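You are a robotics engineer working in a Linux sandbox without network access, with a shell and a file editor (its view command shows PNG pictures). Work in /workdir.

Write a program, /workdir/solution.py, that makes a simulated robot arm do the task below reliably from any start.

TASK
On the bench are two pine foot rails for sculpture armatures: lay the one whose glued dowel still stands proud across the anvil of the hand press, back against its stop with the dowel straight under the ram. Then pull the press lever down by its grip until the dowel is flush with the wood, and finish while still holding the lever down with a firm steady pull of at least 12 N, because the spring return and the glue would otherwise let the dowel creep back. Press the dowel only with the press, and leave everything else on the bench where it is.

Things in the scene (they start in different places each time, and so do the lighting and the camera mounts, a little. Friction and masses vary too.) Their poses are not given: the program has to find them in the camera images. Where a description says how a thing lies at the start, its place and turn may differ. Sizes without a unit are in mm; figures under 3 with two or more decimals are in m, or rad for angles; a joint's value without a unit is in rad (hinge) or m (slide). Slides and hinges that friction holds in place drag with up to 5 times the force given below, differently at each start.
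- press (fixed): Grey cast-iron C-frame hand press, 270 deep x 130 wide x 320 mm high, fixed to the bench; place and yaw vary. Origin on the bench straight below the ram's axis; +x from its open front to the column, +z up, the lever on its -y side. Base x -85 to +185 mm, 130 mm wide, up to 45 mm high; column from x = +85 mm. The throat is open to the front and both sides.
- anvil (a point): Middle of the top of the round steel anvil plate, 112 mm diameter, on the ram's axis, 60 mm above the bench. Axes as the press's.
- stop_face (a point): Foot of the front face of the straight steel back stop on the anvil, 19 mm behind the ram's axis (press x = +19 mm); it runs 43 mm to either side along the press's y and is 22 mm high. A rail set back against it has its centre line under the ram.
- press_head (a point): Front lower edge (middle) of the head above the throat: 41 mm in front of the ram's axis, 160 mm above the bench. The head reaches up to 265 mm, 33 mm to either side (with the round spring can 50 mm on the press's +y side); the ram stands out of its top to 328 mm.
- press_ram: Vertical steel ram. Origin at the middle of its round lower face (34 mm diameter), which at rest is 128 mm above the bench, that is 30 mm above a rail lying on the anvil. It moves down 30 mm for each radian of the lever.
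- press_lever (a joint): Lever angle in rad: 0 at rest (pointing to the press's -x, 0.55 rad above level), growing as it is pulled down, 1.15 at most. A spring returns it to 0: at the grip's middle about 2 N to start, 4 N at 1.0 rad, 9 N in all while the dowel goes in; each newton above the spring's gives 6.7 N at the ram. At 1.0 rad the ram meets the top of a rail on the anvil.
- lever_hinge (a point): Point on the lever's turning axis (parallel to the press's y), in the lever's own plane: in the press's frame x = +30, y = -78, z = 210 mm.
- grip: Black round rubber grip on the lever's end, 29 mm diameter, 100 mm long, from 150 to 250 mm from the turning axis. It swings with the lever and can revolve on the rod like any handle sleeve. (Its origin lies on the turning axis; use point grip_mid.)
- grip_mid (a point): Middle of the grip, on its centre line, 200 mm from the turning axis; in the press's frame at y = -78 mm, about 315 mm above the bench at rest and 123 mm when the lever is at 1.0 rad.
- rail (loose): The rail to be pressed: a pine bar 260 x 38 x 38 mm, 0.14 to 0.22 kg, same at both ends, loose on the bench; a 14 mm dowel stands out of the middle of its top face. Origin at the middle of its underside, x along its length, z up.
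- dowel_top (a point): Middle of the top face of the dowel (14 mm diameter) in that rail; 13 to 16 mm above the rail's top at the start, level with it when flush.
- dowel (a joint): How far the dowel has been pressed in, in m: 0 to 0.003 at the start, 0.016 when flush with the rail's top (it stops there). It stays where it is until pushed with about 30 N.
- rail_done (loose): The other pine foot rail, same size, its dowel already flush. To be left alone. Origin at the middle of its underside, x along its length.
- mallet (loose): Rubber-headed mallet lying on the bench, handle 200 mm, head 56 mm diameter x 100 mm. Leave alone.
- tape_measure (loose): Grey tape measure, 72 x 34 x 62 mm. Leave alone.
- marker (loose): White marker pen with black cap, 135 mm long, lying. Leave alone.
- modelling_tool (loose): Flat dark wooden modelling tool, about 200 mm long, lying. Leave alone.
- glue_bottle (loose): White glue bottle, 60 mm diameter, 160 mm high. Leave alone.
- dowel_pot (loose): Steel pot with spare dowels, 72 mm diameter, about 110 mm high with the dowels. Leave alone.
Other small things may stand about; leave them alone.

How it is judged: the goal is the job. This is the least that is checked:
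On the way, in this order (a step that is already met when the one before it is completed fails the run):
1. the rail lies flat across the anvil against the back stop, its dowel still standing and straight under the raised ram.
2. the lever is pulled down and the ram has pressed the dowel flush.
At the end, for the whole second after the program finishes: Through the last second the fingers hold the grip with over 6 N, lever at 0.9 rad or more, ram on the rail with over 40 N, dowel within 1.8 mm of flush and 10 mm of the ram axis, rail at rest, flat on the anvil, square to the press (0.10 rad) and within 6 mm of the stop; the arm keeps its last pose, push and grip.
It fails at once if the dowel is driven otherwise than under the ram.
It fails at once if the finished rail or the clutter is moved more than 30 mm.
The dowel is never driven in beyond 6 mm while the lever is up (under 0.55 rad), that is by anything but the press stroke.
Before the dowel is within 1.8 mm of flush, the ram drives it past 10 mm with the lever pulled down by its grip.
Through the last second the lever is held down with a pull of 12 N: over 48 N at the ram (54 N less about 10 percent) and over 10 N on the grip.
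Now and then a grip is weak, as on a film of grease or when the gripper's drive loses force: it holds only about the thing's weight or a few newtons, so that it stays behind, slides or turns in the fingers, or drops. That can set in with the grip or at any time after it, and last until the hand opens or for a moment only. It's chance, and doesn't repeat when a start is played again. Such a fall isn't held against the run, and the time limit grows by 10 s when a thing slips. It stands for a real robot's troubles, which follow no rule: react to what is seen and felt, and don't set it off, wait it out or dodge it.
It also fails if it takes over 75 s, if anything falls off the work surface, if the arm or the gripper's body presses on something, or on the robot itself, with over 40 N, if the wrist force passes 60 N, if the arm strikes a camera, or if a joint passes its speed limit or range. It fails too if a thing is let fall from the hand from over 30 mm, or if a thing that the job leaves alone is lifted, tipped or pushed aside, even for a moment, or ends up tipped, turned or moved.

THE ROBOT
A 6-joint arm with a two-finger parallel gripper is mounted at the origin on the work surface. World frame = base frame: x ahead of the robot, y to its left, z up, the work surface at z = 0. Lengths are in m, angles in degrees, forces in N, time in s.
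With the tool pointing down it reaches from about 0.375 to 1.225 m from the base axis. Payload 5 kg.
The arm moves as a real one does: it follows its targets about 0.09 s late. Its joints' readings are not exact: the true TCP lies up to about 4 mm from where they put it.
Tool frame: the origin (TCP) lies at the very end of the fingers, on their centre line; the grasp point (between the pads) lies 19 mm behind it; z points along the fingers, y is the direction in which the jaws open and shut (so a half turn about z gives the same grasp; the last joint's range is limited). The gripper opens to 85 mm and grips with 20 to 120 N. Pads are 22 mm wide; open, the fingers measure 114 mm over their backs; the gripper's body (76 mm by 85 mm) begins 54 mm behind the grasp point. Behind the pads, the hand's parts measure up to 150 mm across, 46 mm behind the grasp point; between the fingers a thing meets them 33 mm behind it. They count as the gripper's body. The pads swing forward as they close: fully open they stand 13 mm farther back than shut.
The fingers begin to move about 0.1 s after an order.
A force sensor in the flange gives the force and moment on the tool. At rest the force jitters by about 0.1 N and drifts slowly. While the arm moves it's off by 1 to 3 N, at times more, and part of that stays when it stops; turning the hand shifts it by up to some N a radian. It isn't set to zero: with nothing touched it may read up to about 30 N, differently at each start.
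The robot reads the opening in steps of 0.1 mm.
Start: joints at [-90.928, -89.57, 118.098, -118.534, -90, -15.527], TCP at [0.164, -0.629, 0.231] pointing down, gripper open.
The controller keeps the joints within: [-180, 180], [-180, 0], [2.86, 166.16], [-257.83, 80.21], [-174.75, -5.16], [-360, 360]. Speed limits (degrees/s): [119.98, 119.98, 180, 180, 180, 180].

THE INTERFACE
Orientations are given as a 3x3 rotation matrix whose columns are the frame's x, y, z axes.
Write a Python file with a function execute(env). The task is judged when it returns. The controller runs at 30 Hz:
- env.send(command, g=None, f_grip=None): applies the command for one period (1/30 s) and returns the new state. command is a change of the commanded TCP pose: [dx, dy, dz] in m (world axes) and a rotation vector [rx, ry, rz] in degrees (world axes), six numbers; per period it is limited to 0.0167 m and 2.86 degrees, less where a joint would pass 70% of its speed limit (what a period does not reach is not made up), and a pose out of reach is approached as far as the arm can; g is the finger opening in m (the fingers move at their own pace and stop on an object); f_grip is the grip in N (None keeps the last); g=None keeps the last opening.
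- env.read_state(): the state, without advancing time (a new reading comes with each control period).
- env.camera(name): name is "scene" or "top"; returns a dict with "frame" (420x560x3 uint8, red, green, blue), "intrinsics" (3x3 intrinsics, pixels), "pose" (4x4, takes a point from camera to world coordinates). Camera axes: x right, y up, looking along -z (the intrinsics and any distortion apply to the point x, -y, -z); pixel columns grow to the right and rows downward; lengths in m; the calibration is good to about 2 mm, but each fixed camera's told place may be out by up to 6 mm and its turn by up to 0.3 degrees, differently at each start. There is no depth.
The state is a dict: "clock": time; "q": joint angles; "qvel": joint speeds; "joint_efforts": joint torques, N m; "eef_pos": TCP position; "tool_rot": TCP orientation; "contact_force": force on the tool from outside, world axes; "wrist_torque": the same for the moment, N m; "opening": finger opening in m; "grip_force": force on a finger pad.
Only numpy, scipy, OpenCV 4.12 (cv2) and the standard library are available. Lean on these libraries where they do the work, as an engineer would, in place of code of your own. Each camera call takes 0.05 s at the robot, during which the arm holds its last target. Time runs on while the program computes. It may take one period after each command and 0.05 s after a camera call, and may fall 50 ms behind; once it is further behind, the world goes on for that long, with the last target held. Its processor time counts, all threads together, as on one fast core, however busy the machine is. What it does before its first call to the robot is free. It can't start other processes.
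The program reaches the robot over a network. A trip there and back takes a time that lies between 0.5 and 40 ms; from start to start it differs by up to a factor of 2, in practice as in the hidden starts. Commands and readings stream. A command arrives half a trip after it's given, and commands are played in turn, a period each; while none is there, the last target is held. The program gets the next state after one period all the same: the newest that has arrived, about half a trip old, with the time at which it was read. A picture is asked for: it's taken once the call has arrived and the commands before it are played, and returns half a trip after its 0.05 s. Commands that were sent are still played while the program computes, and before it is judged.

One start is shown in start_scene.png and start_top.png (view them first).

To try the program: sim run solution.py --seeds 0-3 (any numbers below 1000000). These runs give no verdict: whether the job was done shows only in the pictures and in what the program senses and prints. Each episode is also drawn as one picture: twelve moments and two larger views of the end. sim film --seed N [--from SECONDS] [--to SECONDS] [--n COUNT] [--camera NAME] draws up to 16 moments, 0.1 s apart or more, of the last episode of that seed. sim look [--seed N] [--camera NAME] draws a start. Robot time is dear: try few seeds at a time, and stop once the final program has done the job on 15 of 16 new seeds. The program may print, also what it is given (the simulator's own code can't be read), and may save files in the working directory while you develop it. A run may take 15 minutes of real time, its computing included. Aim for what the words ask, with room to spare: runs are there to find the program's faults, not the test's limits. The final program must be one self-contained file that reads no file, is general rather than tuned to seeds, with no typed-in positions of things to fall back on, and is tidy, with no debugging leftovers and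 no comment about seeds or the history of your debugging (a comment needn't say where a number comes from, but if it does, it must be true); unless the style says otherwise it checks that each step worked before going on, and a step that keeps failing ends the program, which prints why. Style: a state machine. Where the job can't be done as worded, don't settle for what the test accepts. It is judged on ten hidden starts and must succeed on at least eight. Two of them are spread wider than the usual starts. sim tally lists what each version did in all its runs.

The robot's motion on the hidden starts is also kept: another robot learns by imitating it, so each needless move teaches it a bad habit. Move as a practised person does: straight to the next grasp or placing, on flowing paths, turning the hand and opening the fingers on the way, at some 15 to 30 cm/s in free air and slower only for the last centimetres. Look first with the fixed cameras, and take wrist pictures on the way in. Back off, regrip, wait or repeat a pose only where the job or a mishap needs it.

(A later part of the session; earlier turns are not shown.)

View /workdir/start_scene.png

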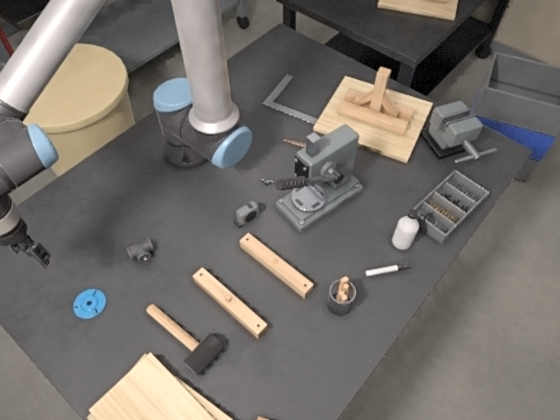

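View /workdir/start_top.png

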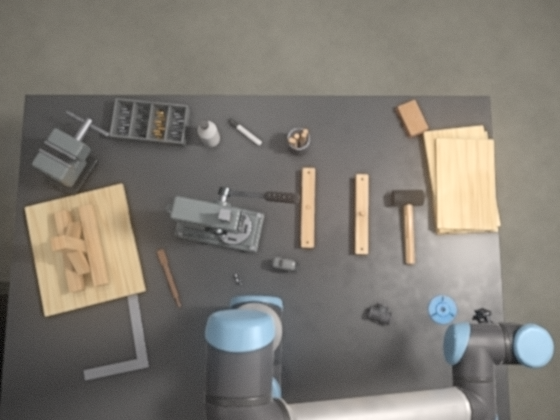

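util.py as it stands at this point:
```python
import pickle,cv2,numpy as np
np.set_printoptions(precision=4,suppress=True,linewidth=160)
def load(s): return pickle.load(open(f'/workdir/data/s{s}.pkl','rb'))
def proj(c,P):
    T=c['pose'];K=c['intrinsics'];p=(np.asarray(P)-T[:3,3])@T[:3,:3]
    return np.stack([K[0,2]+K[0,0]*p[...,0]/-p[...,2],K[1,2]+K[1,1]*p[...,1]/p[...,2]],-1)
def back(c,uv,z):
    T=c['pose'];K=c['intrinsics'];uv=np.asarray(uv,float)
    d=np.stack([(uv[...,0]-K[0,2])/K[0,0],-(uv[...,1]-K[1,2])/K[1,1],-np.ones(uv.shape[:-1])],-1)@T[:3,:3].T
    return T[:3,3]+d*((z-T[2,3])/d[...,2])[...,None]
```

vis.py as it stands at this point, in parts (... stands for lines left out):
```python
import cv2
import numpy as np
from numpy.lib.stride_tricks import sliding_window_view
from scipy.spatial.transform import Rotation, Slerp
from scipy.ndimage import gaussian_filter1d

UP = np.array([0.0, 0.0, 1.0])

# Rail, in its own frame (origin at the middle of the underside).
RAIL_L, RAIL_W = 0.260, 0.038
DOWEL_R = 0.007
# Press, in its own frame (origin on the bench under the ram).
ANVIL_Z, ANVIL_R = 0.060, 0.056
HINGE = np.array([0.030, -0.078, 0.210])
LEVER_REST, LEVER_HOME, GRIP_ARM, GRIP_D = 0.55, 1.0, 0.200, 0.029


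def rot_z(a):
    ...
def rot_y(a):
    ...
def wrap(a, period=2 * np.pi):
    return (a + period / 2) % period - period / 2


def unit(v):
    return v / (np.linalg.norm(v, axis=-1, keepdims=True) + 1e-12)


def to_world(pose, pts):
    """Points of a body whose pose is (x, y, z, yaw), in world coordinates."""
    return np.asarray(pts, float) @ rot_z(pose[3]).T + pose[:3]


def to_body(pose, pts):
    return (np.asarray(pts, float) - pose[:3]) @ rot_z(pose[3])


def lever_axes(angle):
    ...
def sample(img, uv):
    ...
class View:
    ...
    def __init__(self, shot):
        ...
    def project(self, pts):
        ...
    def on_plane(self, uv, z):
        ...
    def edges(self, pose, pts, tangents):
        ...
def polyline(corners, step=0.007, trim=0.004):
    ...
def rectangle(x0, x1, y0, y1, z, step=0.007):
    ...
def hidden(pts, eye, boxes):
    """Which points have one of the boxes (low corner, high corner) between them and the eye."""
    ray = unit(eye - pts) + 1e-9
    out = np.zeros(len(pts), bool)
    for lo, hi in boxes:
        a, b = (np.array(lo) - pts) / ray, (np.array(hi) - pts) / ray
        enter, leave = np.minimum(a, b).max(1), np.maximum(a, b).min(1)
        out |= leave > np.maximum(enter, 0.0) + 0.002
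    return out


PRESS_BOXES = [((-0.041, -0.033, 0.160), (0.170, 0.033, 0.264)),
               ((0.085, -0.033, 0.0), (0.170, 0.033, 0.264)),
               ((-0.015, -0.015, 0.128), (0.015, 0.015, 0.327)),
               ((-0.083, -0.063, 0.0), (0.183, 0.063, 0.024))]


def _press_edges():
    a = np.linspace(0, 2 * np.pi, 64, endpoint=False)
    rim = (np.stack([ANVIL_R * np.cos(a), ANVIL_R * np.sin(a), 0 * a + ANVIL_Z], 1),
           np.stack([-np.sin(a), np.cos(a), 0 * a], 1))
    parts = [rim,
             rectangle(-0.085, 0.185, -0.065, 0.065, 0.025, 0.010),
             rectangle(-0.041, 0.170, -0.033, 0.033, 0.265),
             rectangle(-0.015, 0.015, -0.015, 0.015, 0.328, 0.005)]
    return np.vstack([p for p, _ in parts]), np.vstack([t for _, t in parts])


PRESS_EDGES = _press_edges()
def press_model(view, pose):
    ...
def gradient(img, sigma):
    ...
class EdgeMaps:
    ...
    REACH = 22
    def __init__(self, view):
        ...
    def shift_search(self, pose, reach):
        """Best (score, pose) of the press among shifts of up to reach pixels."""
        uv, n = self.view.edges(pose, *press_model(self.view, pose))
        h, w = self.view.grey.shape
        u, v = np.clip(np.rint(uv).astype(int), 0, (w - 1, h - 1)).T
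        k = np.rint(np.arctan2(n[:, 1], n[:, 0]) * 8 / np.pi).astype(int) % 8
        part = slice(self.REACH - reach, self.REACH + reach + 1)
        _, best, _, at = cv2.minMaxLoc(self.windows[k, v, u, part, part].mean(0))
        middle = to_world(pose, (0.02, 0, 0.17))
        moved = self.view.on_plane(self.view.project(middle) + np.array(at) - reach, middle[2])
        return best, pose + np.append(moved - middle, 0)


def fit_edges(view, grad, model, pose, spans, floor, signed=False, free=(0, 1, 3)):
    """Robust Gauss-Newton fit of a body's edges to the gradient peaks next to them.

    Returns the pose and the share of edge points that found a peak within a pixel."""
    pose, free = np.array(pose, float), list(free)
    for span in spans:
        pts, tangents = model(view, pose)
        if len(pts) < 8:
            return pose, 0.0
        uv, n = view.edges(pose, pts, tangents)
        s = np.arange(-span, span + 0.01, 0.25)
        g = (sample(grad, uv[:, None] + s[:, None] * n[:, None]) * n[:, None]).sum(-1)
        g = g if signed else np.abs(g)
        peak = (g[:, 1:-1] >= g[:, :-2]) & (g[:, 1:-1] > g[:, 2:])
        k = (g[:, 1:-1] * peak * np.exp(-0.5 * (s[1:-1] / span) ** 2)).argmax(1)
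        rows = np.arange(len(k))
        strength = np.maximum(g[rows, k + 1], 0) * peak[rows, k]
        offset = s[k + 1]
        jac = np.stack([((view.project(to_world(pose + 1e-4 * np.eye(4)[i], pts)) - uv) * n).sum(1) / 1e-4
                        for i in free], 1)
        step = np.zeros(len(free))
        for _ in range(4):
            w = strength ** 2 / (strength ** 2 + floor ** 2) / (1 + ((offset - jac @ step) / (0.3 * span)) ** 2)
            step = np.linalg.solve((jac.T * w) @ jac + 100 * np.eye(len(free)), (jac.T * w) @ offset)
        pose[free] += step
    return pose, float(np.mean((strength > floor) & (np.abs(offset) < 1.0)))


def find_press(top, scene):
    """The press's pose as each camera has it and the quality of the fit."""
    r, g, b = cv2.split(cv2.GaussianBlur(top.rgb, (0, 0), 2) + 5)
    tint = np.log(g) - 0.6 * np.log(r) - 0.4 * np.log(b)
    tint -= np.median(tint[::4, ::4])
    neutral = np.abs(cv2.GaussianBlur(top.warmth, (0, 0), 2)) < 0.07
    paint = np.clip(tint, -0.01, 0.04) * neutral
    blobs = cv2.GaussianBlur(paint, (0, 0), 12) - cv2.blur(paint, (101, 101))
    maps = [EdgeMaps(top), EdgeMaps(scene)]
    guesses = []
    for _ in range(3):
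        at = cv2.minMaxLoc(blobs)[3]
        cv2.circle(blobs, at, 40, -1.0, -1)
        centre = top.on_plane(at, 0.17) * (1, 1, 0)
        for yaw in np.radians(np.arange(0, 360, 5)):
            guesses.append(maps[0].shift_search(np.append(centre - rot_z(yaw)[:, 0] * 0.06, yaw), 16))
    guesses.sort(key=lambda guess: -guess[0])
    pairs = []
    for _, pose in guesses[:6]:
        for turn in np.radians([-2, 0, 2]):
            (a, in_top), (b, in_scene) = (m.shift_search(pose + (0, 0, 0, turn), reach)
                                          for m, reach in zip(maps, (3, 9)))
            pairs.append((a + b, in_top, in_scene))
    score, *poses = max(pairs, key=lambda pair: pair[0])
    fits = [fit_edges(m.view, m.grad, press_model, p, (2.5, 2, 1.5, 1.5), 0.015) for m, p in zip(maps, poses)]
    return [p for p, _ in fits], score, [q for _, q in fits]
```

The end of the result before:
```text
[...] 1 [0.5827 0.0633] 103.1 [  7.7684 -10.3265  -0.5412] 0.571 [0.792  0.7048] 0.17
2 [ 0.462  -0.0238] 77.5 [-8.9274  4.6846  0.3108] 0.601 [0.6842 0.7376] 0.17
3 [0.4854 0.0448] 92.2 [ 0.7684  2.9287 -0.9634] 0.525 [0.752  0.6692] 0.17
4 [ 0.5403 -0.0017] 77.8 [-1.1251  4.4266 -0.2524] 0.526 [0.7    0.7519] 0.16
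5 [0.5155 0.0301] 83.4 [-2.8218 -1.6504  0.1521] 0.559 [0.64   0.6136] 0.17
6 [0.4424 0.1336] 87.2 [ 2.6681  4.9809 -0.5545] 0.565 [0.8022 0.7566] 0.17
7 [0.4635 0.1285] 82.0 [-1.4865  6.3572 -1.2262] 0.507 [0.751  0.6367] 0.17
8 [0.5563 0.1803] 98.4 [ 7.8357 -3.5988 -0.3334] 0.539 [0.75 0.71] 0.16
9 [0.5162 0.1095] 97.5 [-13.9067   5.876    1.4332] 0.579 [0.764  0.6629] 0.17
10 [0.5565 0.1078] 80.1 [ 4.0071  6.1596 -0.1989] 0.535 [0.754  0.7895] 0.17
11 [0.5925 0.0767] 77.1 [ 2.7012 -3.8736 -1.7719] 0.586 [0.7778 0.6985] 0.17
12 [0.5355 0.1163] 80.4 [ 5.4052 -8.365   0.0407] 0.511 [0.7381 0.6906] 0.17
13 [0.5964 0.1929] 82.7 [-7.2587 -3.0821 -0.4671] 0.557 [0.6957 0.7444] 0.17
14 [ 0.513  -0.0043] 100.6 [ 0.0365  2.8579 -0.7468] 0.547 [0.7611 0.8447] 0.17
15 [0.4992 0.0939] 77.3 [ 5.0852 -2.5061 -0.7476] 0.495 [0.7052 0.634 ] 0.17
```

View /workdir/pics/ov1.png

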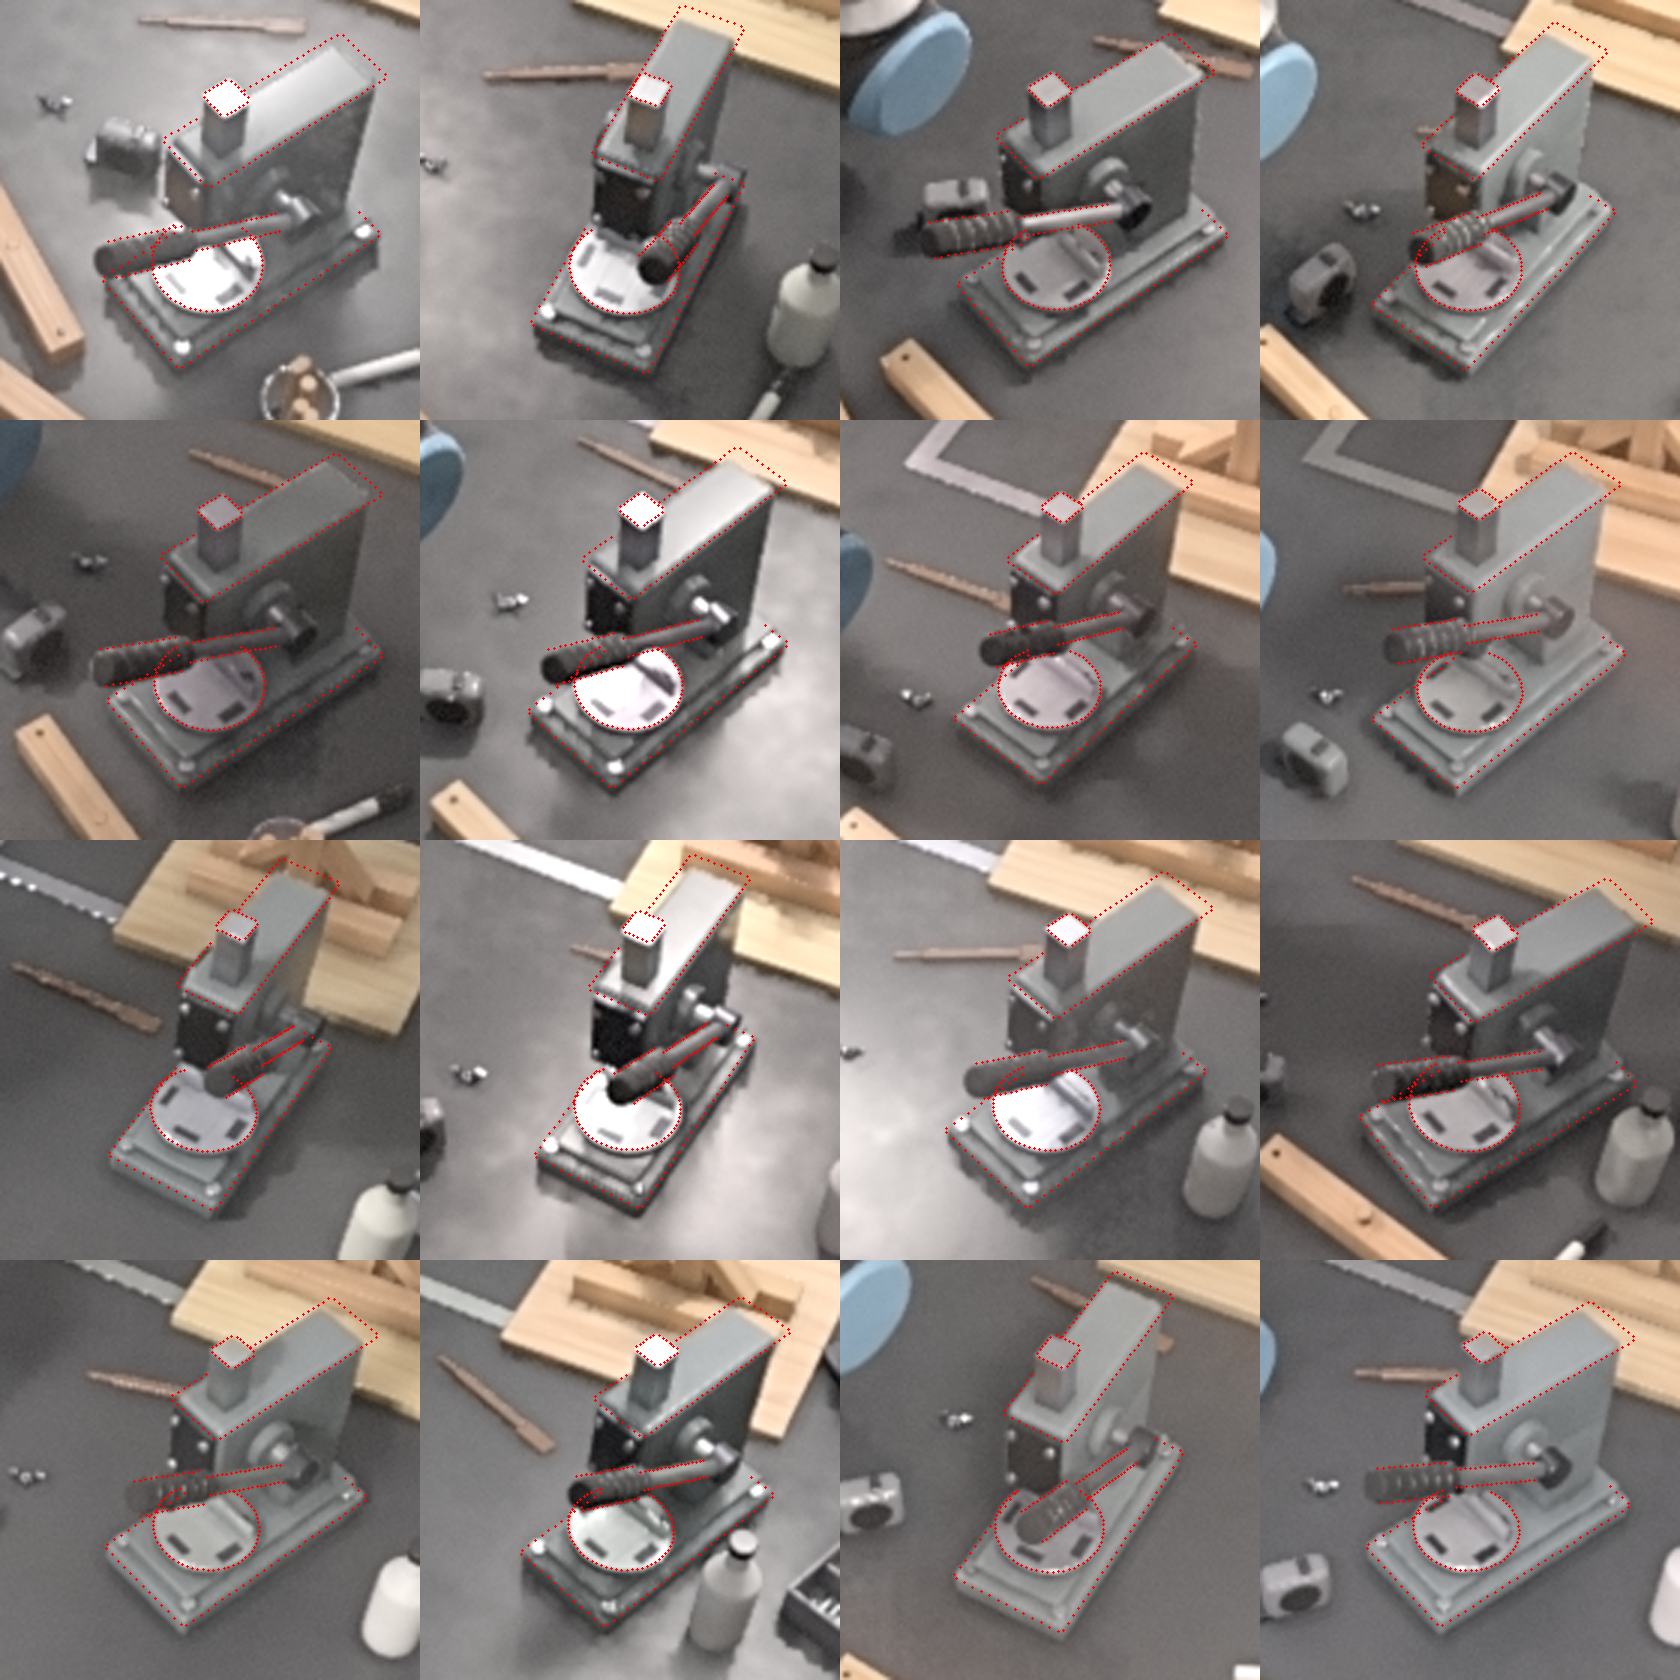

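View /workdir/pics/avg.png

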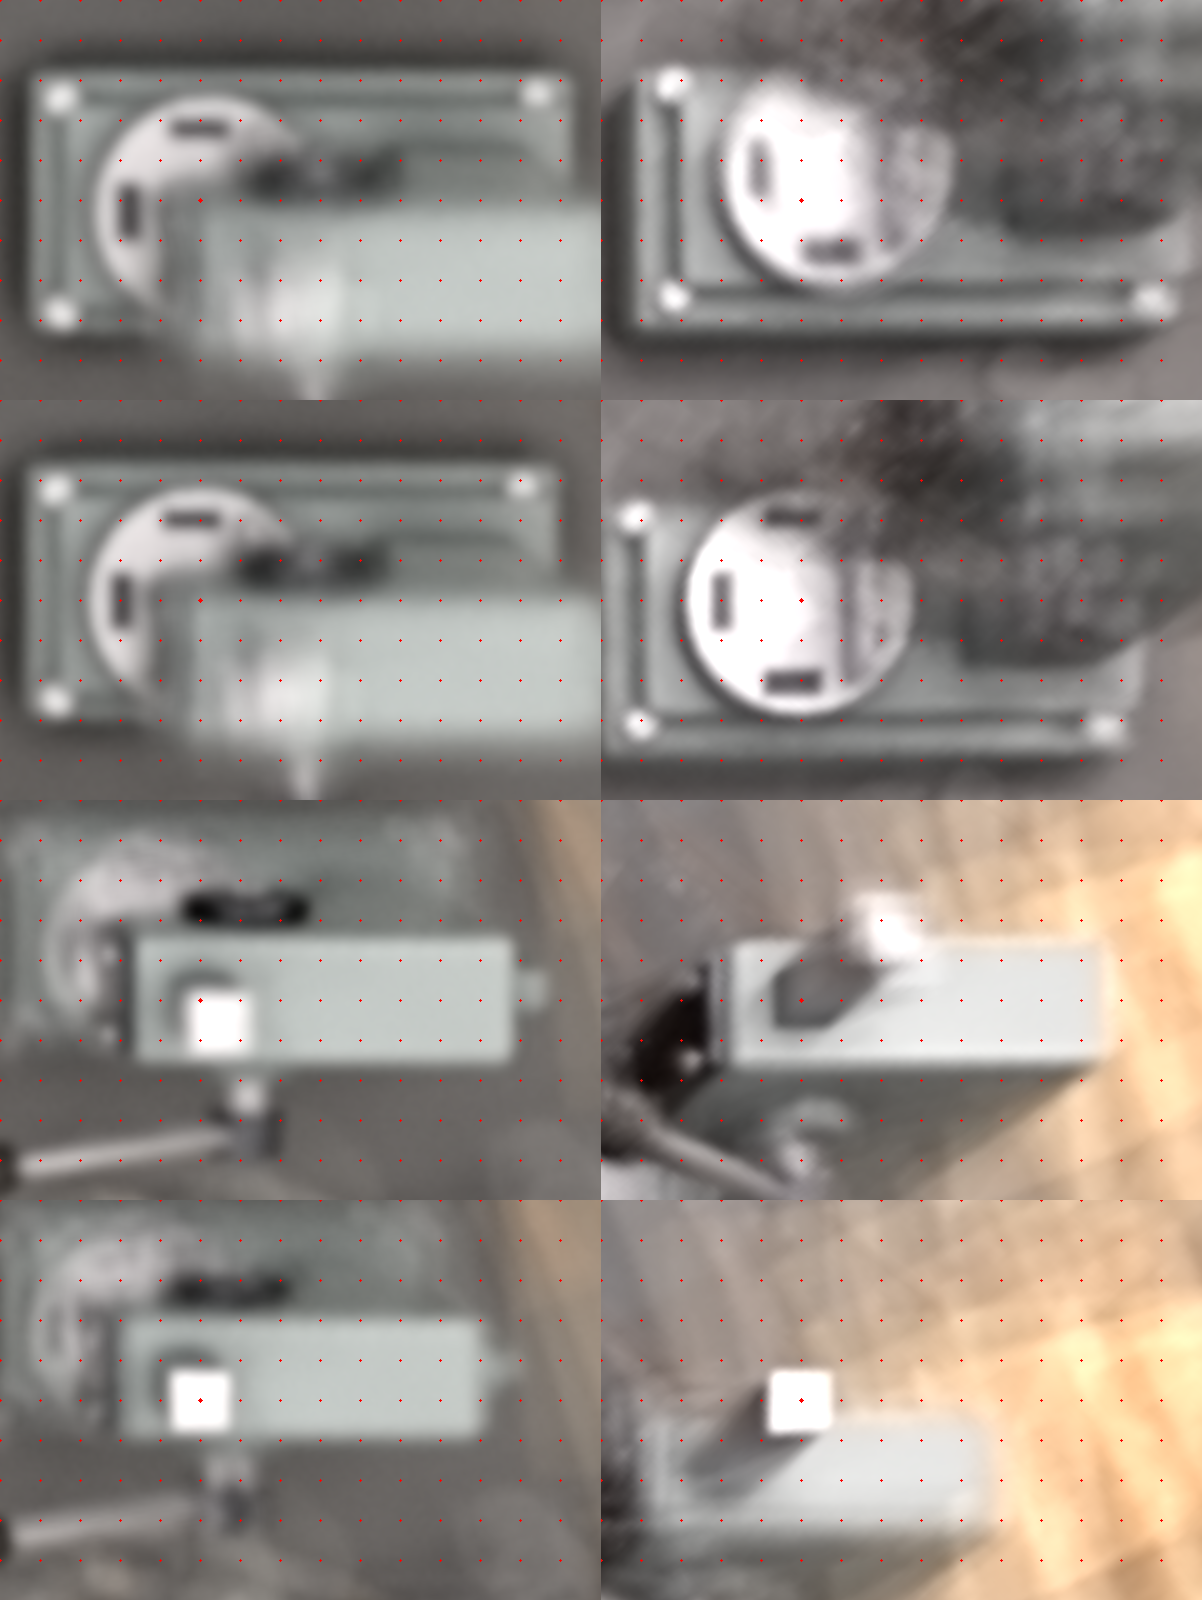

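```bash
cd /workdir; python3 - <<'E'
s=open('vis.py').read()
s=s.replace("""             rectangle(-0.041, 0.170, -0.033, 0.033, 0.265),
""","""             rectangle(-0.034, 0.155, -0.031, 0.031, 0.264),
             rectangle(-0.044, -0.034, -0.014, 0.014, ANVIL_Z, 0.005),
             rectangle(-0.018, 0.010, -0.0455, -0.0355, ANVIL_Z, 0.005),
             rectangle(-0.018, 0.010, 0.0355, 0.0455, ANVIL_Z, 0.005),
""").replace("(0.170, 0.033, 0.264)","(0.155, 0.031, 0.263)").replace("(-0.041, -0.033, 0.160)","(-0.034, -0.031, 0.160)").replace("(0.085, -0.033, 0.0)","(0.085, -0.031, 0.0)")
s+='''

def rail_outline(view, pose):
    """Silhouette of a rail, directed so that the image normals point into the wood."""
    half = np.array([RAIL_L, RAIL_W, RAIL_W]) / 2
    corners = np.array([(x, y, z) for x in (-1, 1) for y in (-1, 1) for z in (0, 2)]) * half
    uv = view.project(to_world(pose, corners)).astype(np.float32)
    hull = cv2.convexHull(uv, clockwise=True, returnPoints=False)[:, 0]
    parts = []
    for a, b in zip(corners[hull], corners[np.roll(hull, -1)]):
        parts.append(polyline([a, b], 0.008 if abs(a[0] - b[0]) > 0.1 else 0.003, 0.006))
    return np.vstack([p for p, _ in parts]), np.vstack([t for _, t in parts])


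def fit_rail(view, pose, spans=(4, 3, 2, 1.5), model=rail_outline, free=(0, 1, 3)):
    grad = gradient(view.rgb[..., 0] - view.rgb[..., 2], 0.7)
    return fit_edges(view, grad, model, pose, spans, 4.0, signed=True, free=free)


def find_rails(top, scene):
    """Rail-shaped bars of wood on the bench, best first, as (score, pose in each view, quality)."""
    cell = 0.005
    x, y = np.meshgrid(np.arange(0.15, 1.05, cell), np.arange(-0.75, 0.55, cell), indexing="ij")
    plane = np.stack([x, y, 0 * x + 0.7 * RAIL_W], -1)
    wood = sum(sample(v.wood.astype(np.float32), v.project(plane)) for v in (top, scene)) / 2
    a, b = np.meshgrid(*[np.arange(-32, 33) * cell] * 2, indexing="ij")
    best, yaws = np.full(x.shape, -1.0, np.float32), np.zeros(x.shape)
    for yaw in np.radians(np.arange(-90, 90, 4)):
        along, across = np.abs(a * np.cos(yaw) + b * np.sin(yaw)), np.abs(b * np.cos(yaw) - a * np.sin(yaw))
        inside = (along < RAIL_L / 2) & (across < RAIL_W / 2)
        ring = (along < RAIL_L / 2 + 0.025) & (across < RAIL_W / 2 + 0.02) & ~inside
        score = cv2.filter2D(wood, -1, (inside / inside.sum() - ring / ring.sum()).astype(np.float32))
        yaws[score > best] = yaw
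        best = np.maximum(best, score)
    found = []
    for _ in range(4):
        at = np.unravel_index(best.argmax(), best.shape)
        pose = np.array([x[at], y[at], 0.0, yaws[at]])
        fits = [fit_rail(v, pose) for v in (top, scene)]
        found.append((float(best[at]), [p for p, _ in fits], [q for _, q in fits]))
        local = np.abs(to_body(pose, plane))
        best[(local[..., 0] < RAIL_L / 2) & (local[..., 1] < RAIL_W)] = -1
    return found
'''
open('vis.py','w').write(s)
E
cat > t2.py <<'E'
from util import *
import vis,time,sys
from vis import *
cv2.setNumThreads(1)
rows=[];acc=[[],[]]
for s in range(16):
    d=load(s);V=[View(d['top']),View(d['scene'])]
    P,sc,q=find_press(*V);t=time.process_time()
    F=find_rails(*V)
    print(s,'press',(P[1]-P[0])[[0,1,3]]*(1e3,1e3,57.3),round(sc,2),round(time.process_time()-t,2),[(round(f[0],2),np.round(f[2],2)) for f in F[2:]])
    row=[]
    for sc,p,q in F[:2]:
        print('    ',round(sc,2),p[0][[0,1,3]]*(1,1,57.3),(p[1]-p[0])[[0,1,3]]*(1e3,1e3,57.3),np.array(q))
        for i,(v,pp) in enumerate(zip(V,p)):
            X,Y=np.meshgrid(np.arange(-.15,.15,.0007),np.arange(.035,-.035,-.0007))
            im=sample(v.rgb,v.project(to_world(pp,np.stack([X,Y,0*X+.038],-1))));row.append(im);acc[i].append(im)
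    a,b=[(f[1][0]+f[1][1])/2 for f in F[:2]]
    L=np.stack([np.linspace(-.13,.13,53),np.zeros(53),np.zeros(53)],1)
    print('     gap',np.linalg.norm(to_world(a,L)[:,None]-to_world(b,L),axis=-1).min()-.038)
    rows.append(np.hstack(row))
rows.append(np.hstack([np.mean(acc[i],0) for i in (0,1,0,1)]))
cv2.imwrite('pics/a.png',np.vstack(rows)[...,::-1].astype(np.uint8))
E
python3 t2.py
```

View /workdir/pics/a.png

```text
0 press [-11.393    3.2419  -0.0603] 0.53 0.11 [(0.66, array([0.22, 0.27])), (0.46, array([0.34, 0.39]))]
     0.77 [  0.4314  -0.1174 -23.049 ] [-15.5308   5.8581  -0.1821] [0.8571 1.    ]
     0.76 [ 0.518  -0.2409  2.2672] [-16.0826   4.4015  -1.0345] [0.8482 0.75  ]
     gap 0.03409608926234615
1 press [  7.3528 -11.1533  -0.4169] 0.58 0.11 [(0.48, array([0.33, 0.21])), (0.41, array([0.13, 0.36]))]
     0.72 [  0.4766  -0.3995 -16.7368] [ 5.5504 -9.1425  0.0989] [1. 1.]
     0.66 [ 0.516  -0.2021 -8.3033] [ 0.8554 -8.8121 -0.8259] [0.8839 0.8482]
     gap 0.1450033114424619
2 press [-9.499   4.4063  0.4302] 0.61 0.1 [(0.65, array([0.23, 0.21])), (0.49, array([0.47, 0.42]))]
     0.73 [  0.491   -0.3361 -21.5908] [-12.9038   7.5877  -0.1133] [0.9018 0.9554]
     0.71 [ 0.526  -0.2146 -7.7836] [-13.9599   6.9535  -0.1421] [0.8036 0.9911]
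     gap 0.05673700460044206
3 press [ 0.4424  1.6874 -0.5914] 0.55 0.1 [(0.6, array([0.22, 0.21])), (0.43, array([0.47, 0.4 ]))]
     0.73 [ 0.4623 -0.2643 -8.078 ] [-3.6328  7.0749  0.1071] [0.8214 0.9732]
     0.73 [ 0.4913 -0.1696 -6.8378] [-2.2265  3.8985  0.167 ] [0.7054 1.    ]
     gap 0.055483482066953006
4 press [-1.6916  4.6308 -0.3167] 0.54 0.1 [(0.62, array([0.32, 0.1 ])), (0.44, array([0.29, 0.15]))]
     0.81 [  0.4821  -0.2957 -13.9953] [-3.5848  4.5362  0.5258] [0.9821 0.9018]
     0.73 [  0.5521  -0.1811 -15.7328] [-3.9874  6.5404  0.1777] [0.7768 0.9018]
     gap 0.08780596496853613
5 press [-2.1883 -2.788  -0.6499] 0.57 0.1 [(0.55, array([0.13, 0.21])), (0.42, array([0.43, 0.29]))]
     0.76 [ 0.5754 -0.1955 -7.9913] [-4.2005 -1.0414  0.0127] [0.9018 0.9554]
     0.75 [ 0.5071 -0.356   0.3059] [-4.381  -0.1536 -0.0897] [0.9821 0.8661]
     gap 0.11138978849891018
6 press [ 2.6573  4.6367 -0.9568] 0.58 0.11 [(0.58, array([0.15, 0.21])), (0.45, array([0.44, 0.39]))]
     0.79 [ 0.587  -0.3858 -0.8284] [-3.0208  8.2539 -0.2046] [1.     0.8839]
     0.75 [ 0.5059 -0.1298 -1.5326] [-1.4396  6.9211 -0.0172] [0.8571 0.8393]
     gap 0.2146114262616133
7 press [-2.4731  6.0998 -1.4166] 0.52 0.1 [(0.66, array([0.22, 0.21])), (0.46, array([0.26, 0.03]))]
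     0.69 [ 0.4599 -0.3391  3.1719] [-7.1629  8.1306 -0.763 ] [0.9464 0.7768]
     0.68 [ 0.528  -0.2154  5.8016] [-7.6681  7.0066 -0.0465] [0.9911 0.9732]
     gap 0.07489402618145796
8 press [ 8.1021 -4.8589 -0.2957] 0.57 0.1 [(0.64, array([0.22, 0.11])), (0.45, array([0.48, 0.38]))]
     0.68 [ 0.5518 -0.2542 -9.9844] [ 5.3963  0.2128 -0.4381] [0.8482 0.875 ]
     0.68 [ 0.4929 -0.3656  2.2219] [ 6.5715  1.9877 -0.5291] [1.     0.8304]
     gap 0.05367749584883976
9 press [-12.4271   5.5853   0.6081] 0.59 0.11 [(0.65, array([0.22, 0.26])), (0.43, array([0.34, 0.4 ]))]
     0.75 [ 0.5196 -0.3379 -4.6301] [-13.8906   6.3508  -0.1206] [0.9821 0.8929]
     0.72 [ 0.663  -0.1215 11.5153] [-12.9957   5.1815  -0.2465] [0.9018 0.9464]
     gap 0.15280676078477531
10 press [ 3.8428  5.1917 -0.5819] 0.53 0.11 [(0.63, array([0.12, 0.21])), (0.41, array([0.26, 0.38]))]
     0.72 [ 0.5187 -0.3502  8.4167] [ 2.0609  6.0667 -1.1062] [0.9821 0.75  ]
     0.72 [ 0.5613 -0.1733  9.214 ] [ 1.1384  5.9539 -1.269 ] [0.8571 0.6518]
     gap 0.12986319701737387
11 press [ 2.3387 -4.0022 -1.3402] 0.61 0.1 [(0.62, array([0.68, 0.96])), (0.45, array([0.26, 0.09]))]
     0.67 [ 0.5861 -0.311   2.104 ] [-4.2319 -0.1842 -0.5101] [0.9107 0.9464]
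     0.64 [ 0.4761 -0.4829 -7.329 ] [13.5965  2.2415  7.5507] [0.1339 0.2143]
     gap 0.12632386462739928
12 press [ 5.5679 -9.4557 -0.639 ] 0.54 0.1 [(0.5, array([0.22, 0.21])), (0.41, array([0.21, 0.07]))]
     0.73 [  0.4928  -0.2184 -13.9044] [ 1.7699 -6.8866  0.2301] [0.9107 0.9732]
     0.7 [ 0.6166 -0.3258 -4.7832] [-0.1959 -4.7917  0.4672] [1.     0.9554]
     gap 0.037471004943083024
13 press [-5.851  -3.3362 -1.3624] 0.57 0.1 [(0.63, array([0.22, 0.11])), (0.47, array([0.34, 0.41]))]
     0.73 [ 0.5974 -0.274   2.2826] [-11.325    0.0838  -0.5009] [0.9821 0.8304]
     0.64 [ 0.5061 -0.1925 22.5367] [-8.916  -0.7784 -0.9554] [0.9107 0.9911]
     gap 0.026485648042607828
14 press [ 0.0916  1.6403 -0.5818] 0.56 0.11 [(0.63, array([0.22, 0.08])), (0.41, array([0.38, 0.3 ]))]
     0.77 [ 0.5181 -0.3431 -8.3005] [-2.3652  4.5298 -0.0783] [1.     0.9732]
     0.76 [ 0.5846 -0.2424  6.9283] [-3.5649  3.0392 -0.091 ] [1. 1.]
     gap 0.0363190992580053
15 press [ 3.5271 -2.7219 -0.248 ] 0.52 0.11 [(0.56, array([0.21, 0.21])), (0.43, array([0.5, 0.4]))]
     0.73 [ 0.5034 -0.3125 -6.0229] [-0.4864  0.2255 -0.2103] [1. 1.]
     0.69 [ 0.4251 -0.2039  8.5612] [ 1.3265 -0.2254 -0.4735] [0.9643 1.    ]
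     gap 0.04800083705991067
```

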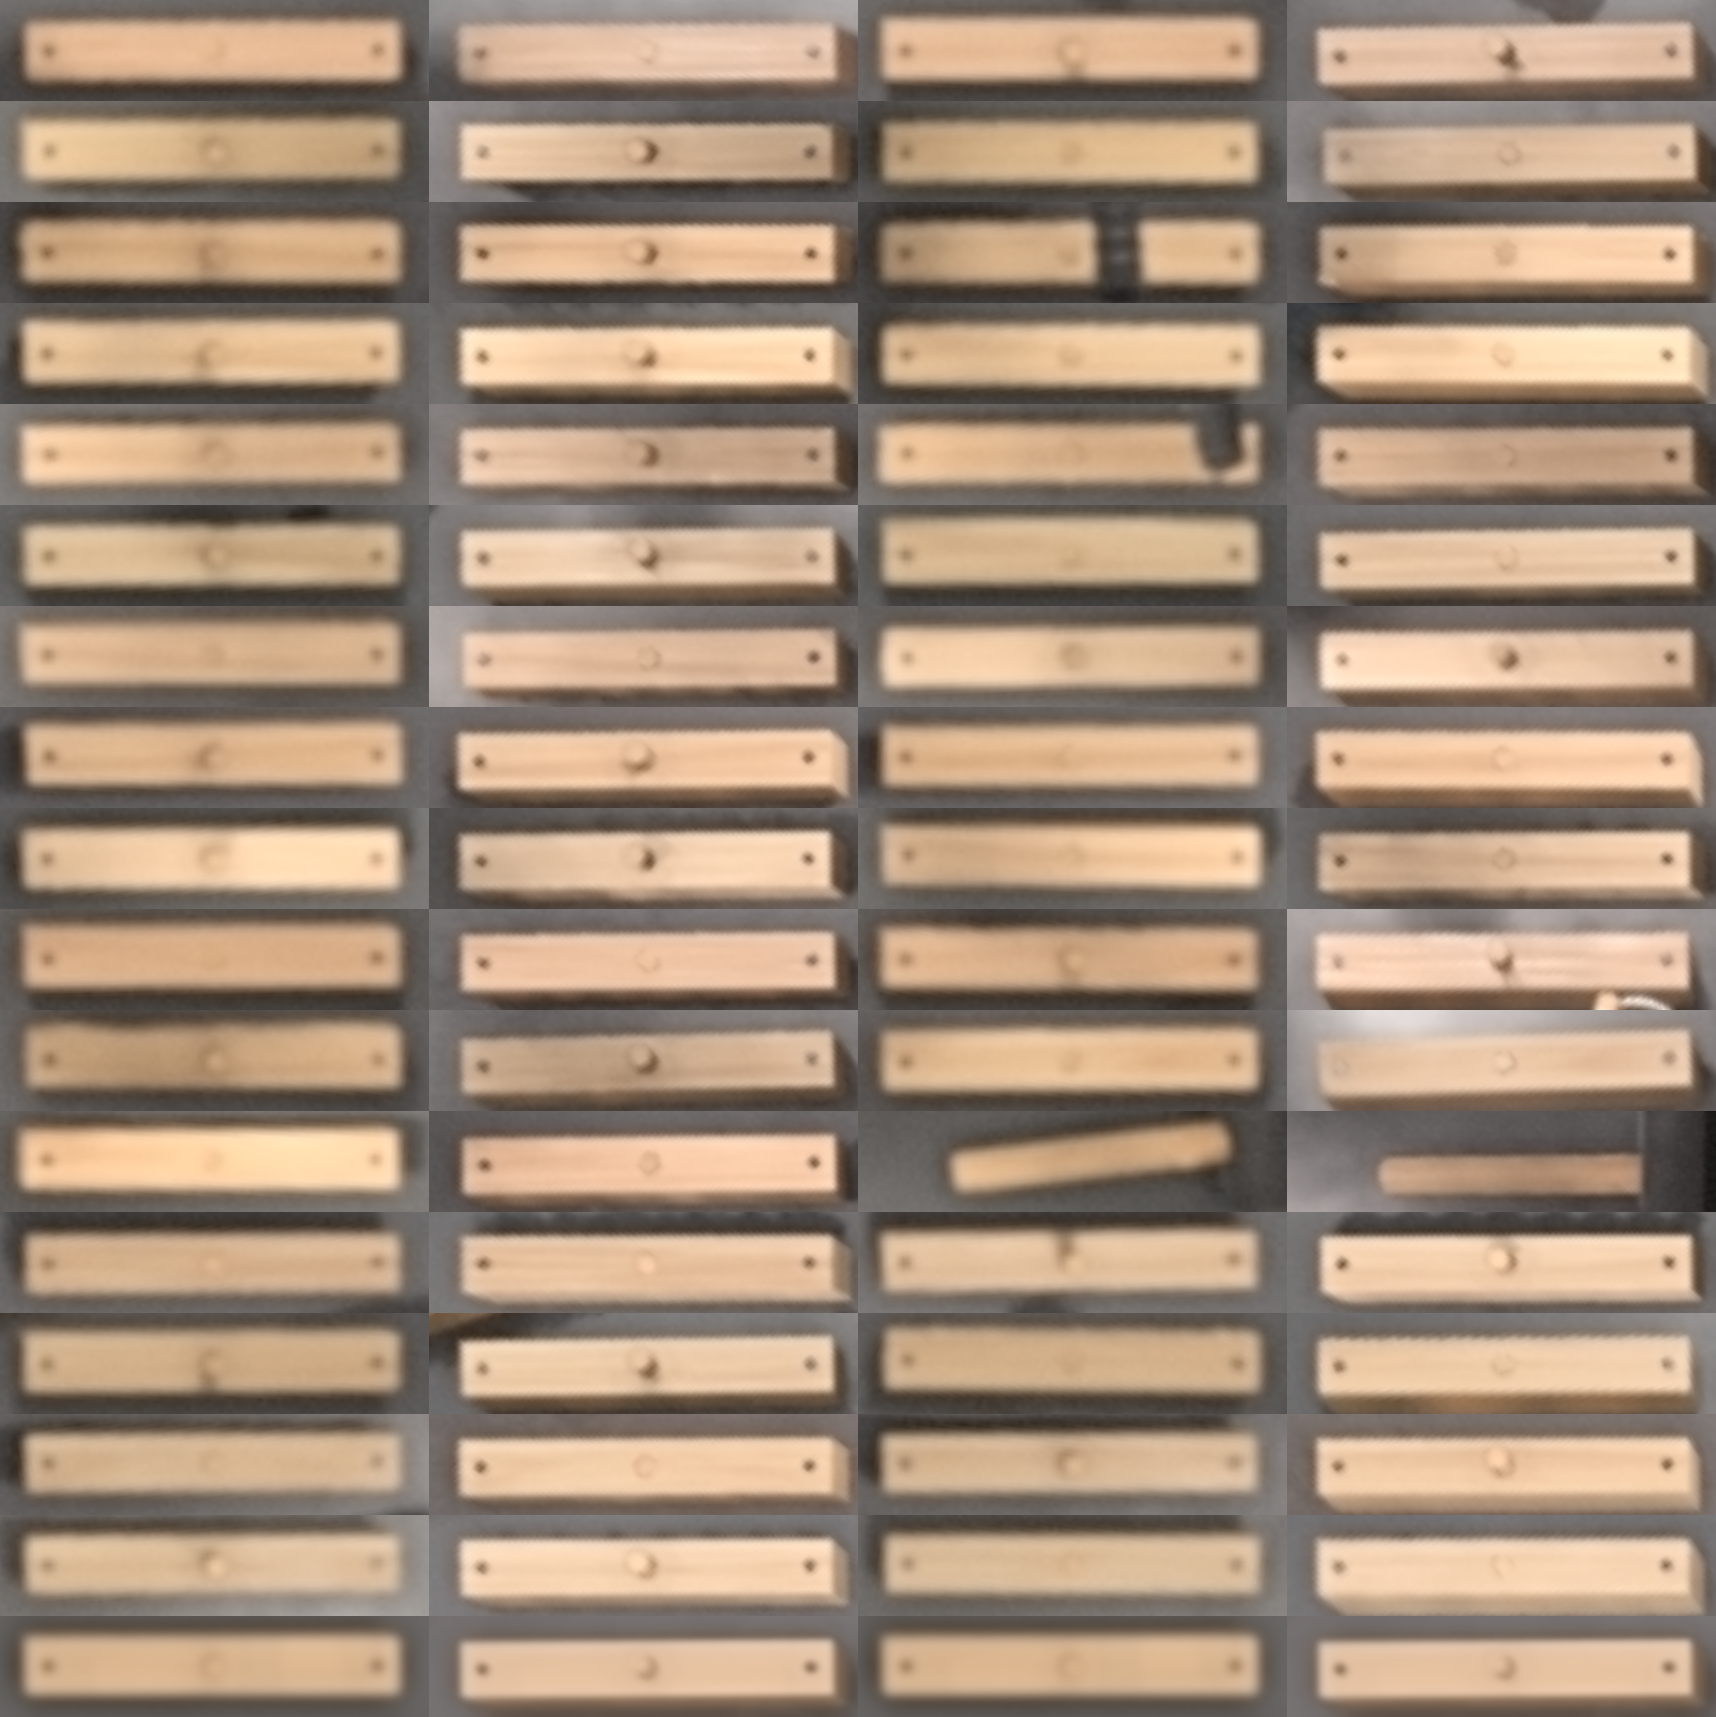

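```bash
cd /workdir; python3 - <<'E'
s=open('vis.py').read()
s=s[:s.index("def rail_outline")]
s=s.replace("DOWEL_R = 0.007\n","HOLE_X = 0.115\n")
s=s.replace('''def to_world(pose, pts):
    """Points of a body whose pose is (x, y, z, yaw), in world coordinates."""
    return np.asarray(pts, float) @ rot_z(pose[3]).T + pose[:3]
''','''def axes(pose):
    """Orientation of a body whose pose is (x, y, z, yaw, pitch)."""
    return rot_z(pose[3]) @ rot_y(pose[4])


def to_world(pose, pts):
    return np.asarray(pts, float) @ axes(pose).T + pose[:3]
''').replace("pose[:3]) @ rot_z(pose[3])","pose[:3]) @ axes(pose)")
s=s.replace("np.append(moved - middle, 0)","np.r_[moved - middle, 0, 0]").replace("np.eye(4)[i]","np.eye(5)[i]").replace("np.append(centre - rot_z(yaw)[:, 0] * 0.06, yaw)","np.r_[centre - rot_z(yaw)[:, 0] * 0.06, yaw, 0]").replace("(0, 0, 0, turn)","(0, 0, 0, turn, 0)")
s+='''def rail_outline(view, pose):
    """Silhouette of a rail, directed so that the image normals point into the wood."""
    half = np.array([RAIL_L, RAIL_W, RAIL_W]) / 2
    corners = np.array([(x, y, z) for x in (-1, 1) for y in (-1, 1) for z in (0, 2)]) * half
    uv = view.project(to_world(pose, corners)).astype(np.float32)
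    hull = cv2.convexHull(uv, clockwise=True, returnPoints=False)[:, 0]
    parts = []
    for a, b in zip(corners[hull], corners[np.roll(hull, -1)]):
        parts.append(polyline([a, b], 0.008 if abs(a[0] - b[0]) > 0.1 else 0.003, 0.006))
    return np.vstack([p for p, _ in parts]), np.vstack([t for _, t in parts])


def top_face(view, pose, xs, ys):
    """Log brightness on a grid (rows xs, columns ys) in the plane of a rail's top."""
    x, y = np.meshgrid(xs, ys, indexing="ij")
    return np.log(sample(view.grey, view.project(to_world(pose, np.stack([x, y, 0 * x + RAIL_W], -1)))) + 5)


def find_hole(view, pose, end, reach=0.007):
    """World position of the screw hole near one end (+1 or -1) of a rail, or None."""
    cell, ring = 0.0005, 0.008
    n, m = int(round(reach / cell)), int(round(ring / cell))
    xs, ys = np.arange(-n - m, n + m + 1) * cell, np.arange(-10 - m, 11 + m) * cell
    face = cv2.GaussianBlur(top_face(view, pose, end * HOLE_X + xs, ys), (0, 0), 3)
    h, w = face.shape
    shifts = np.rint(m * np.array([(np.cos(a), np.sin(a)) for a in np.arange(8) * np.pi / 4])).astype(int)
    around = np.min([face[m + i:h - m + i, m + j:w - m + j] for i, j in shifts], 0)
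    middle = face[m:-m, m:-m]
    spot = around - middle > 0.03
    if not spot.any():
        return None
    i, j = np.unravel_index(np.where(spot, middle, np.inf).argmin(), middle.shape)
    return to_world(pose, (end * HOLE_X + xs[m + i], ys[m + j], RAIL_W))


def fit_rail(view, pose):
    """A level rail's pose in one view, the quality of its outline and the number of holes seen."""
    grad = gradient(view.rgb[..., 0] - view.rgb[..., 2], 0.7)
    pose, quality = fit_edges(view, grad, rail_outline, pose, (5, 4, 3, 2, 1.5), 4.0, signed=True)
    holes = {end: hole for end in (-1, 1) if (hole := find_hole(view, pose, end)) is not None}
    if len(holes) == 2:
        span = holes[1] - holes[-1]
        pose[3] = np.arctan2(span[1], span[0])
    if holes:
        pose[:3] += np.mean([hole - to_world(pose, (end * HOLE_X, 0, RAIL_W)) for end, hole in holes.items()], 0)
    return pose, quality, len(holes)


def dowel_relief(view, pose):
    """How much shading the dowel makes on the rail's top; None if something hides it."""
    xs, ys = np.arange(-32, 33) * 0.001, np.arange(-12, 13) * 0.001
    face = top_face(view, pose, xs, ys)
    if np.ptp(face) > 0.5 and np.percentile(face, 10) < np.percentile(face, 90) - 0.6:
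        return None
    plain = np.abs(xs) > 0.02
    slope, level = np.polyfit(xs[plain], face[plain], 1)
    relief = cv2.GaussianBlur(face - xs[:, None] * slope - level, (0, 0), 2.0)
    return float(relief[np.abs(xs) < 0.016].std())


def find_rails(top, scene):
    """Rail-shaped bars of wood on the bench, best first, as (quality, pose in each view)."""
    cell = 0.005
    x, y = np.meshgrid(np.arange(0.15, 1.05, cell), np.arange(-0.75, 0.55, cell), indexing="ij")
    plane = np.stack([x, y, 0 * x + 0.7 * RAIL_W], -1)
    wood = sum(sample(v.wood.astype(np.float32), v.project(plane)) for v in (top, scene)) / 2
    a, b = np.meshgrid(*[np.arange(-32, 33) * cell] * 2, indexing="ij")
    best, yaws = np.full(x.shape, -1.0, np.float32), np.zeros(x.shape)
    for yaw in np.radians(np.arange(-90, 90, 3)):
        along, across = np.abs(a * np.cos(yaw) + b * np.sin(yaw)), np.abs(b * np.cos(yaw) - a * np.sin(yaw))
        inside = (along < RAIL_L / 2) & (across < RAIL_W / 2)
        ring = (along < RAIL_L / 2 + 0.025) & (across < RAIL_W / 2 + 0.02) & ~inside
        score = cv2.filter2D(wood, -1, (inside / inside.sum() - 0.7 * ring / ring.sum()).astype(np.float32))
        yaws[score > best] = yaw
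        best = np.maximum(best, score)
    found = []
    for _ in range(5):
        at = np.unravel_index(best.argmax(), best.shape)
        pose = np.array([x[at], y[at], 0.0, yaws[at], 0.0])
        poses, quality, holes = zip(*(fit_rail(v, pose) for v in (top, scene)))
        found.append((np.mean(quality), np.array(poses), holes))
        local = np.abs(to_body(pose, plane))
        best[(local[..., 0] < RAIL_L / 2) & (local[..., 1] < RAIL_W)] = -1
    return sorted(found, key=lambda f: -f[0])
'''
open('vis.py','w').write(s)
s=open('t2.py').read()
s=s.replace("np.round(f[2],2)","f[2]").replace("np.array(q))","q,np.array([dowel_relief(v,pp) or -1 for v,pp in zip(V,p)]))")
open('t2.py','w').write(s)
E
python3 t2.py
mkdir -p looks; time (for s in $(seq 100 105); do for c in top scene; do f=$(sim look --seed $s --camera $c | awk '{print $2}'); mv $f looks/${c}_$s.png; done; done); sim tally
```

```text
0 press [-11.393    3.2419  -0.0603] 0.53 0.15 [(np.float64(0.45), (0, 0)), (np.float64(0.37), (0, 0)), (np.float64(0.33), (0, 0))]
     0.93 [  0.4304  -0.117  -22.8109] [-13.1326   2.237   -0.4447] (2, 2) [0.015  0.0175]
     0.8 [ 0.516  -0.2414  2.245 ] [-11.47     1.9935  -0.0363] (2, 2) [0.0407 0.1714]
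     gap 0.034320989098372036
1 press [  7.3528 -11.1533  -0.4169] 0.58 0.15 [(np.float64(0.47), (0, 0)), (np.float64(0.38), (0, 0)), (np.float64(0.27), (0, 0))]
     1.0 [  0.4759  -0.3991 -16.6236] [  7.9163 -11.1723   0.0019] (2, 2) [0.0279 0.1283]
     0.86 [ 0.5141 -0.2026 -8.2083] [  7.8998 -11.1862  -0.1943] (2, 2) [0.0262 0.0246]
     gap 0.14332898454643428
2 press [-9.499   4.4063  0.4302] 0.61 0.15 [(np.float64(0.45), (0, 0)), (np.float64(0.38), (0, 0)), (np.float64(0.22), (0, 0))]
     0.92 [  0.4892  -0.3361 -21.9788] [-9.4929  6.1992  0.1125] (2, 2) [0.0456 0.1054]
     0.91 [ 0.5245 -0.2151 -7.8303] [-9.8714  5.838  -0.1753] (2, 2) [-1.      0.0419]
     gap 0.0561240274089909
3 press [ 0.4424  1.6874 -0.5914] 0.55 0.15 [(np.float64(0.44), (0, 0)), (np.float64(0.39), (0, 0)), (np.float64(0.21), (1, 0))]
     0.89 [ 0.4602 -0.264  -7.9416] [0.0716 4.2388 0.1336] (2, 2) [0.0506 0.1057]
     0.85 [ 0.4902 -0.171  -7.123 ] [-0.0737  4.0817  0.4134] (2, 2) [0.0299 0.0262]
     gap 0.056009265361680875
4 press [-1.6916  4.6308 -0.3167] 0.54 0.15 [(np.float64(0.48), (0, 0)), (np.float64(0.43), (0, 0)), (np.float64(0.16), (0, 1))]
     0.94 [  0.4816  -0.2948 -13.6345] [-0.5607  2.0273  0.4251] (2, 2) [0.0328 0.1017]
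     0.84 [  0.5516  -0.1805 -15.7834] [-0.8168  4.3754  0.372 ] (1, 2) [0.0151 0.0149]
     gap 0.08706398156633241
5 press [-2.1883 -2.788  -0.6499] 0.57 0.15 [(np.float64(0.39), (0, 0)), (np.float64(0.37), (0, 0)), (np.float64(0.31), (0, 0))]
     0.93 [ 0.5738 -0.1957 -7.9733] [-0.1452 -2.907   0.1094] (2, 2) [0.0347 0.129 ]
     0.93 [ 0.5055 -0.3554  0.3104] [ 0.5358 -2.9623  0.524 ] (2, 2) [0.0222 0.0241]
     gap 0.11039986703033539
6 press [ 2.6573  4.6367 -0.9568] 0.58 0.15 [(np.float64(0.42), (0, 0)), (np.float64(0.37), (0, 0)), (np.float64(0.31), (0, 0))]
     0.94 [ 0.5856 -0.3846 -0.6635] [2.6246 4.95   0.1201] (2, 2) [0.0203 0.0247]
     0.85 [ 0.5055 -0.1303 -1.3189] [2.3839 5.3469 0.2017] (2, 2) [0.0427 0.1255]
     gap 0.21423605648094132
7 press [-2.4731  6.0998 -1.4166] 0.52 0.15 [(np.float64(0.44), (0, 0)), (np.float64(0.26), (0, 0)), (np.float64(0.15), (0, 0))]
     0.98 [ 0.5262 -0.2148  6.1864] [-5.2269  5.2515 -0.5146] (2, 2) [0.0142 0.0169]
     0.86 [ 0.4591 -0.3379  3.5344] [-6.0774  5.2822 -0.232 ] (2, 2) [0.0553 0.0932]
     gap 0.07509995871306896
8 press [ 8.1021 -4.8589 -0.2957] 0.57 0.15 [(np.float64(0.38), (1, 0)), (np.float64(0.35), (0, 1)), (np.float64(0.22), (0, 0))]
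     0.92 [ 0.4929 -0.3641  1.7078] [ 8.0406 -0.7302  0.2951] (2, 2) [0.0155 0.0237]
     0.88 [ 0.5494 -0.2544 -9.9904] [ 8.5541 -1.1049  0.1451] (2, 2) [0.0406 0.1436]
     gap 0.053193564832777936
9 press [-12.4271   5.5853   0.6081] 0.59 0.15 [(np.float64(0.45), (0, 0)), (np.float64(0.37), (0, 0)), (np.float64(0.17), (0, 0))]
     0.92 [ 0.661  -0.1222 11.4053] [-9.8852  3.9641  0.1357] (2, 2) [0.039 0.145]
     0.91 [ 0.5179 -0.337  -4.4964] [-9.6915  3.5085  0.3047] (2, 2) [0.011  0.0158]
     gap 0.15186386012475445
10 press [ 3.8428  5.1917 -0.5819] 0.53 0.15 [(np.float64(0.29), (0, 0)), (np.float64(0.17), (1, 0)), (np.float64(0.13), (0, 0))]
     0.87 [ 0.5184 -0.3498  8.3965] [5.5423 4.0407 0.163 ] (2, 2) [0.0348 0.1107]
     0.76 [ 0.5594 -0.1739  9.519 ] [ 4.6479  9.0099 -1.7251] (2, 1) [0.0228 0.019 ]
     gap 0.13200628950683221
11 press [ 2.3387 -4.0022 -1.3402] 0.61 0.15 [(np.float64(0.46), (0, 0)), (np.float64(0.29), (0, 0)), (np.float64(0.27), (0, 0))]
     0.94 [ 0.5835 -0.3098  2.1967] [ 2.6438 -3.054  -0.2271] (2, 2) [0.0157 0.0329]
     0.82 [ 0.5953 -0.0827  1.298 ] [ 1.8809 -4.633  -0.7365] (1, 2) [0.0253 0.1249]
     gap 0.1854629545631142
12 press [ 5.5679 -9.4557 -0.639 ] 0.54 0.15 [(np.float64(0.42), (0, 0)), (np.float64(0.31), (0, 0)), (np.float64(0.22), (0, 1))]
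     0.99 [ 0.6143 -0.3249 -4.1668] [ 4.7559 -6.6812  0.2449] (2, 2) [0.0959 0.0724]
     0.94 [  0.4913  -0.2186 -13.6544] [ 4.9532 -7.6158  0.1921] (2, 2) [0.0137 0.0202]
     gap 0.037425240926839735
13 press [-5.851  -3.3362 -1.3624] 0.57 0.15 [(np.float64(0.4), (0, 0)), (np.float64(0.38), (0, 0)), (np.float64(0.12), (0, 0))]
     0.95 [ 0.5059 -0.1914 21.8084] [-7.2644 -2.967   0.3003] (2, 2) [0.0165 0.02  ]
     0.89 [ 0.5954 -0.2744  2.654 ] [-7.4229 -2.0427 -0.1197] (2, 2) [0.0537 0.1308]
     gap 0.02891532211492221
14 press [ 0.0916  1.6403 -0.5818] 0.56 0.15 [(np.float64(0.5), (0, 0)), (np.float64(0.16), (0, 0)), (np.float64(0.03), (1, 0))]
     1.0 [ 0.5827 -0.2411  7.22  ] [-0.7588  1.1386 -0.0147] (2, 2) [0.0438 0.0465]
     0.98 [ 0.5168 -0.3411 -7.931 ] [-0.3395  0.6723 -0.0773] (2, 2) [0.0132 0.0193]
     gap 0.03631128475318444
15 press [ 3.5271 -2.7219 -0.248 ] 0.52 0.15 [(np.float64(0.37), (0, 0)), (np.float64(0.31), (1, 0)), (np.float64(0.18), (0, 1))]
     1.0 [ 0.5017 -0.3113 -5.5426] [ 2.2688 -2.3172 -0.3096] (2, 2) [0.0552 0.0534]
     0.98 [ 0.4246 -0.203   8.3231] [ 2.4384 -1.5591  0.0287] (2, 2) [0.0109 0.0104]
     gap 0.04921951627740256
version 1, cap.py: 2 runs, on seeds 0-1; peak wrist force 0 N, highest fall 0 mm, largest shift of a thing to be left alone 0 mm
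version 2, cap.py: 14 runs, on seeds 2-15; peak wrist force 0 N, highest fall 0 mm, largest shift of a thing to be left alone 0 mm
The program as it stands hasn't run.

real	0m12.887s
user	0m0.329s
sys	0m0.068s
```

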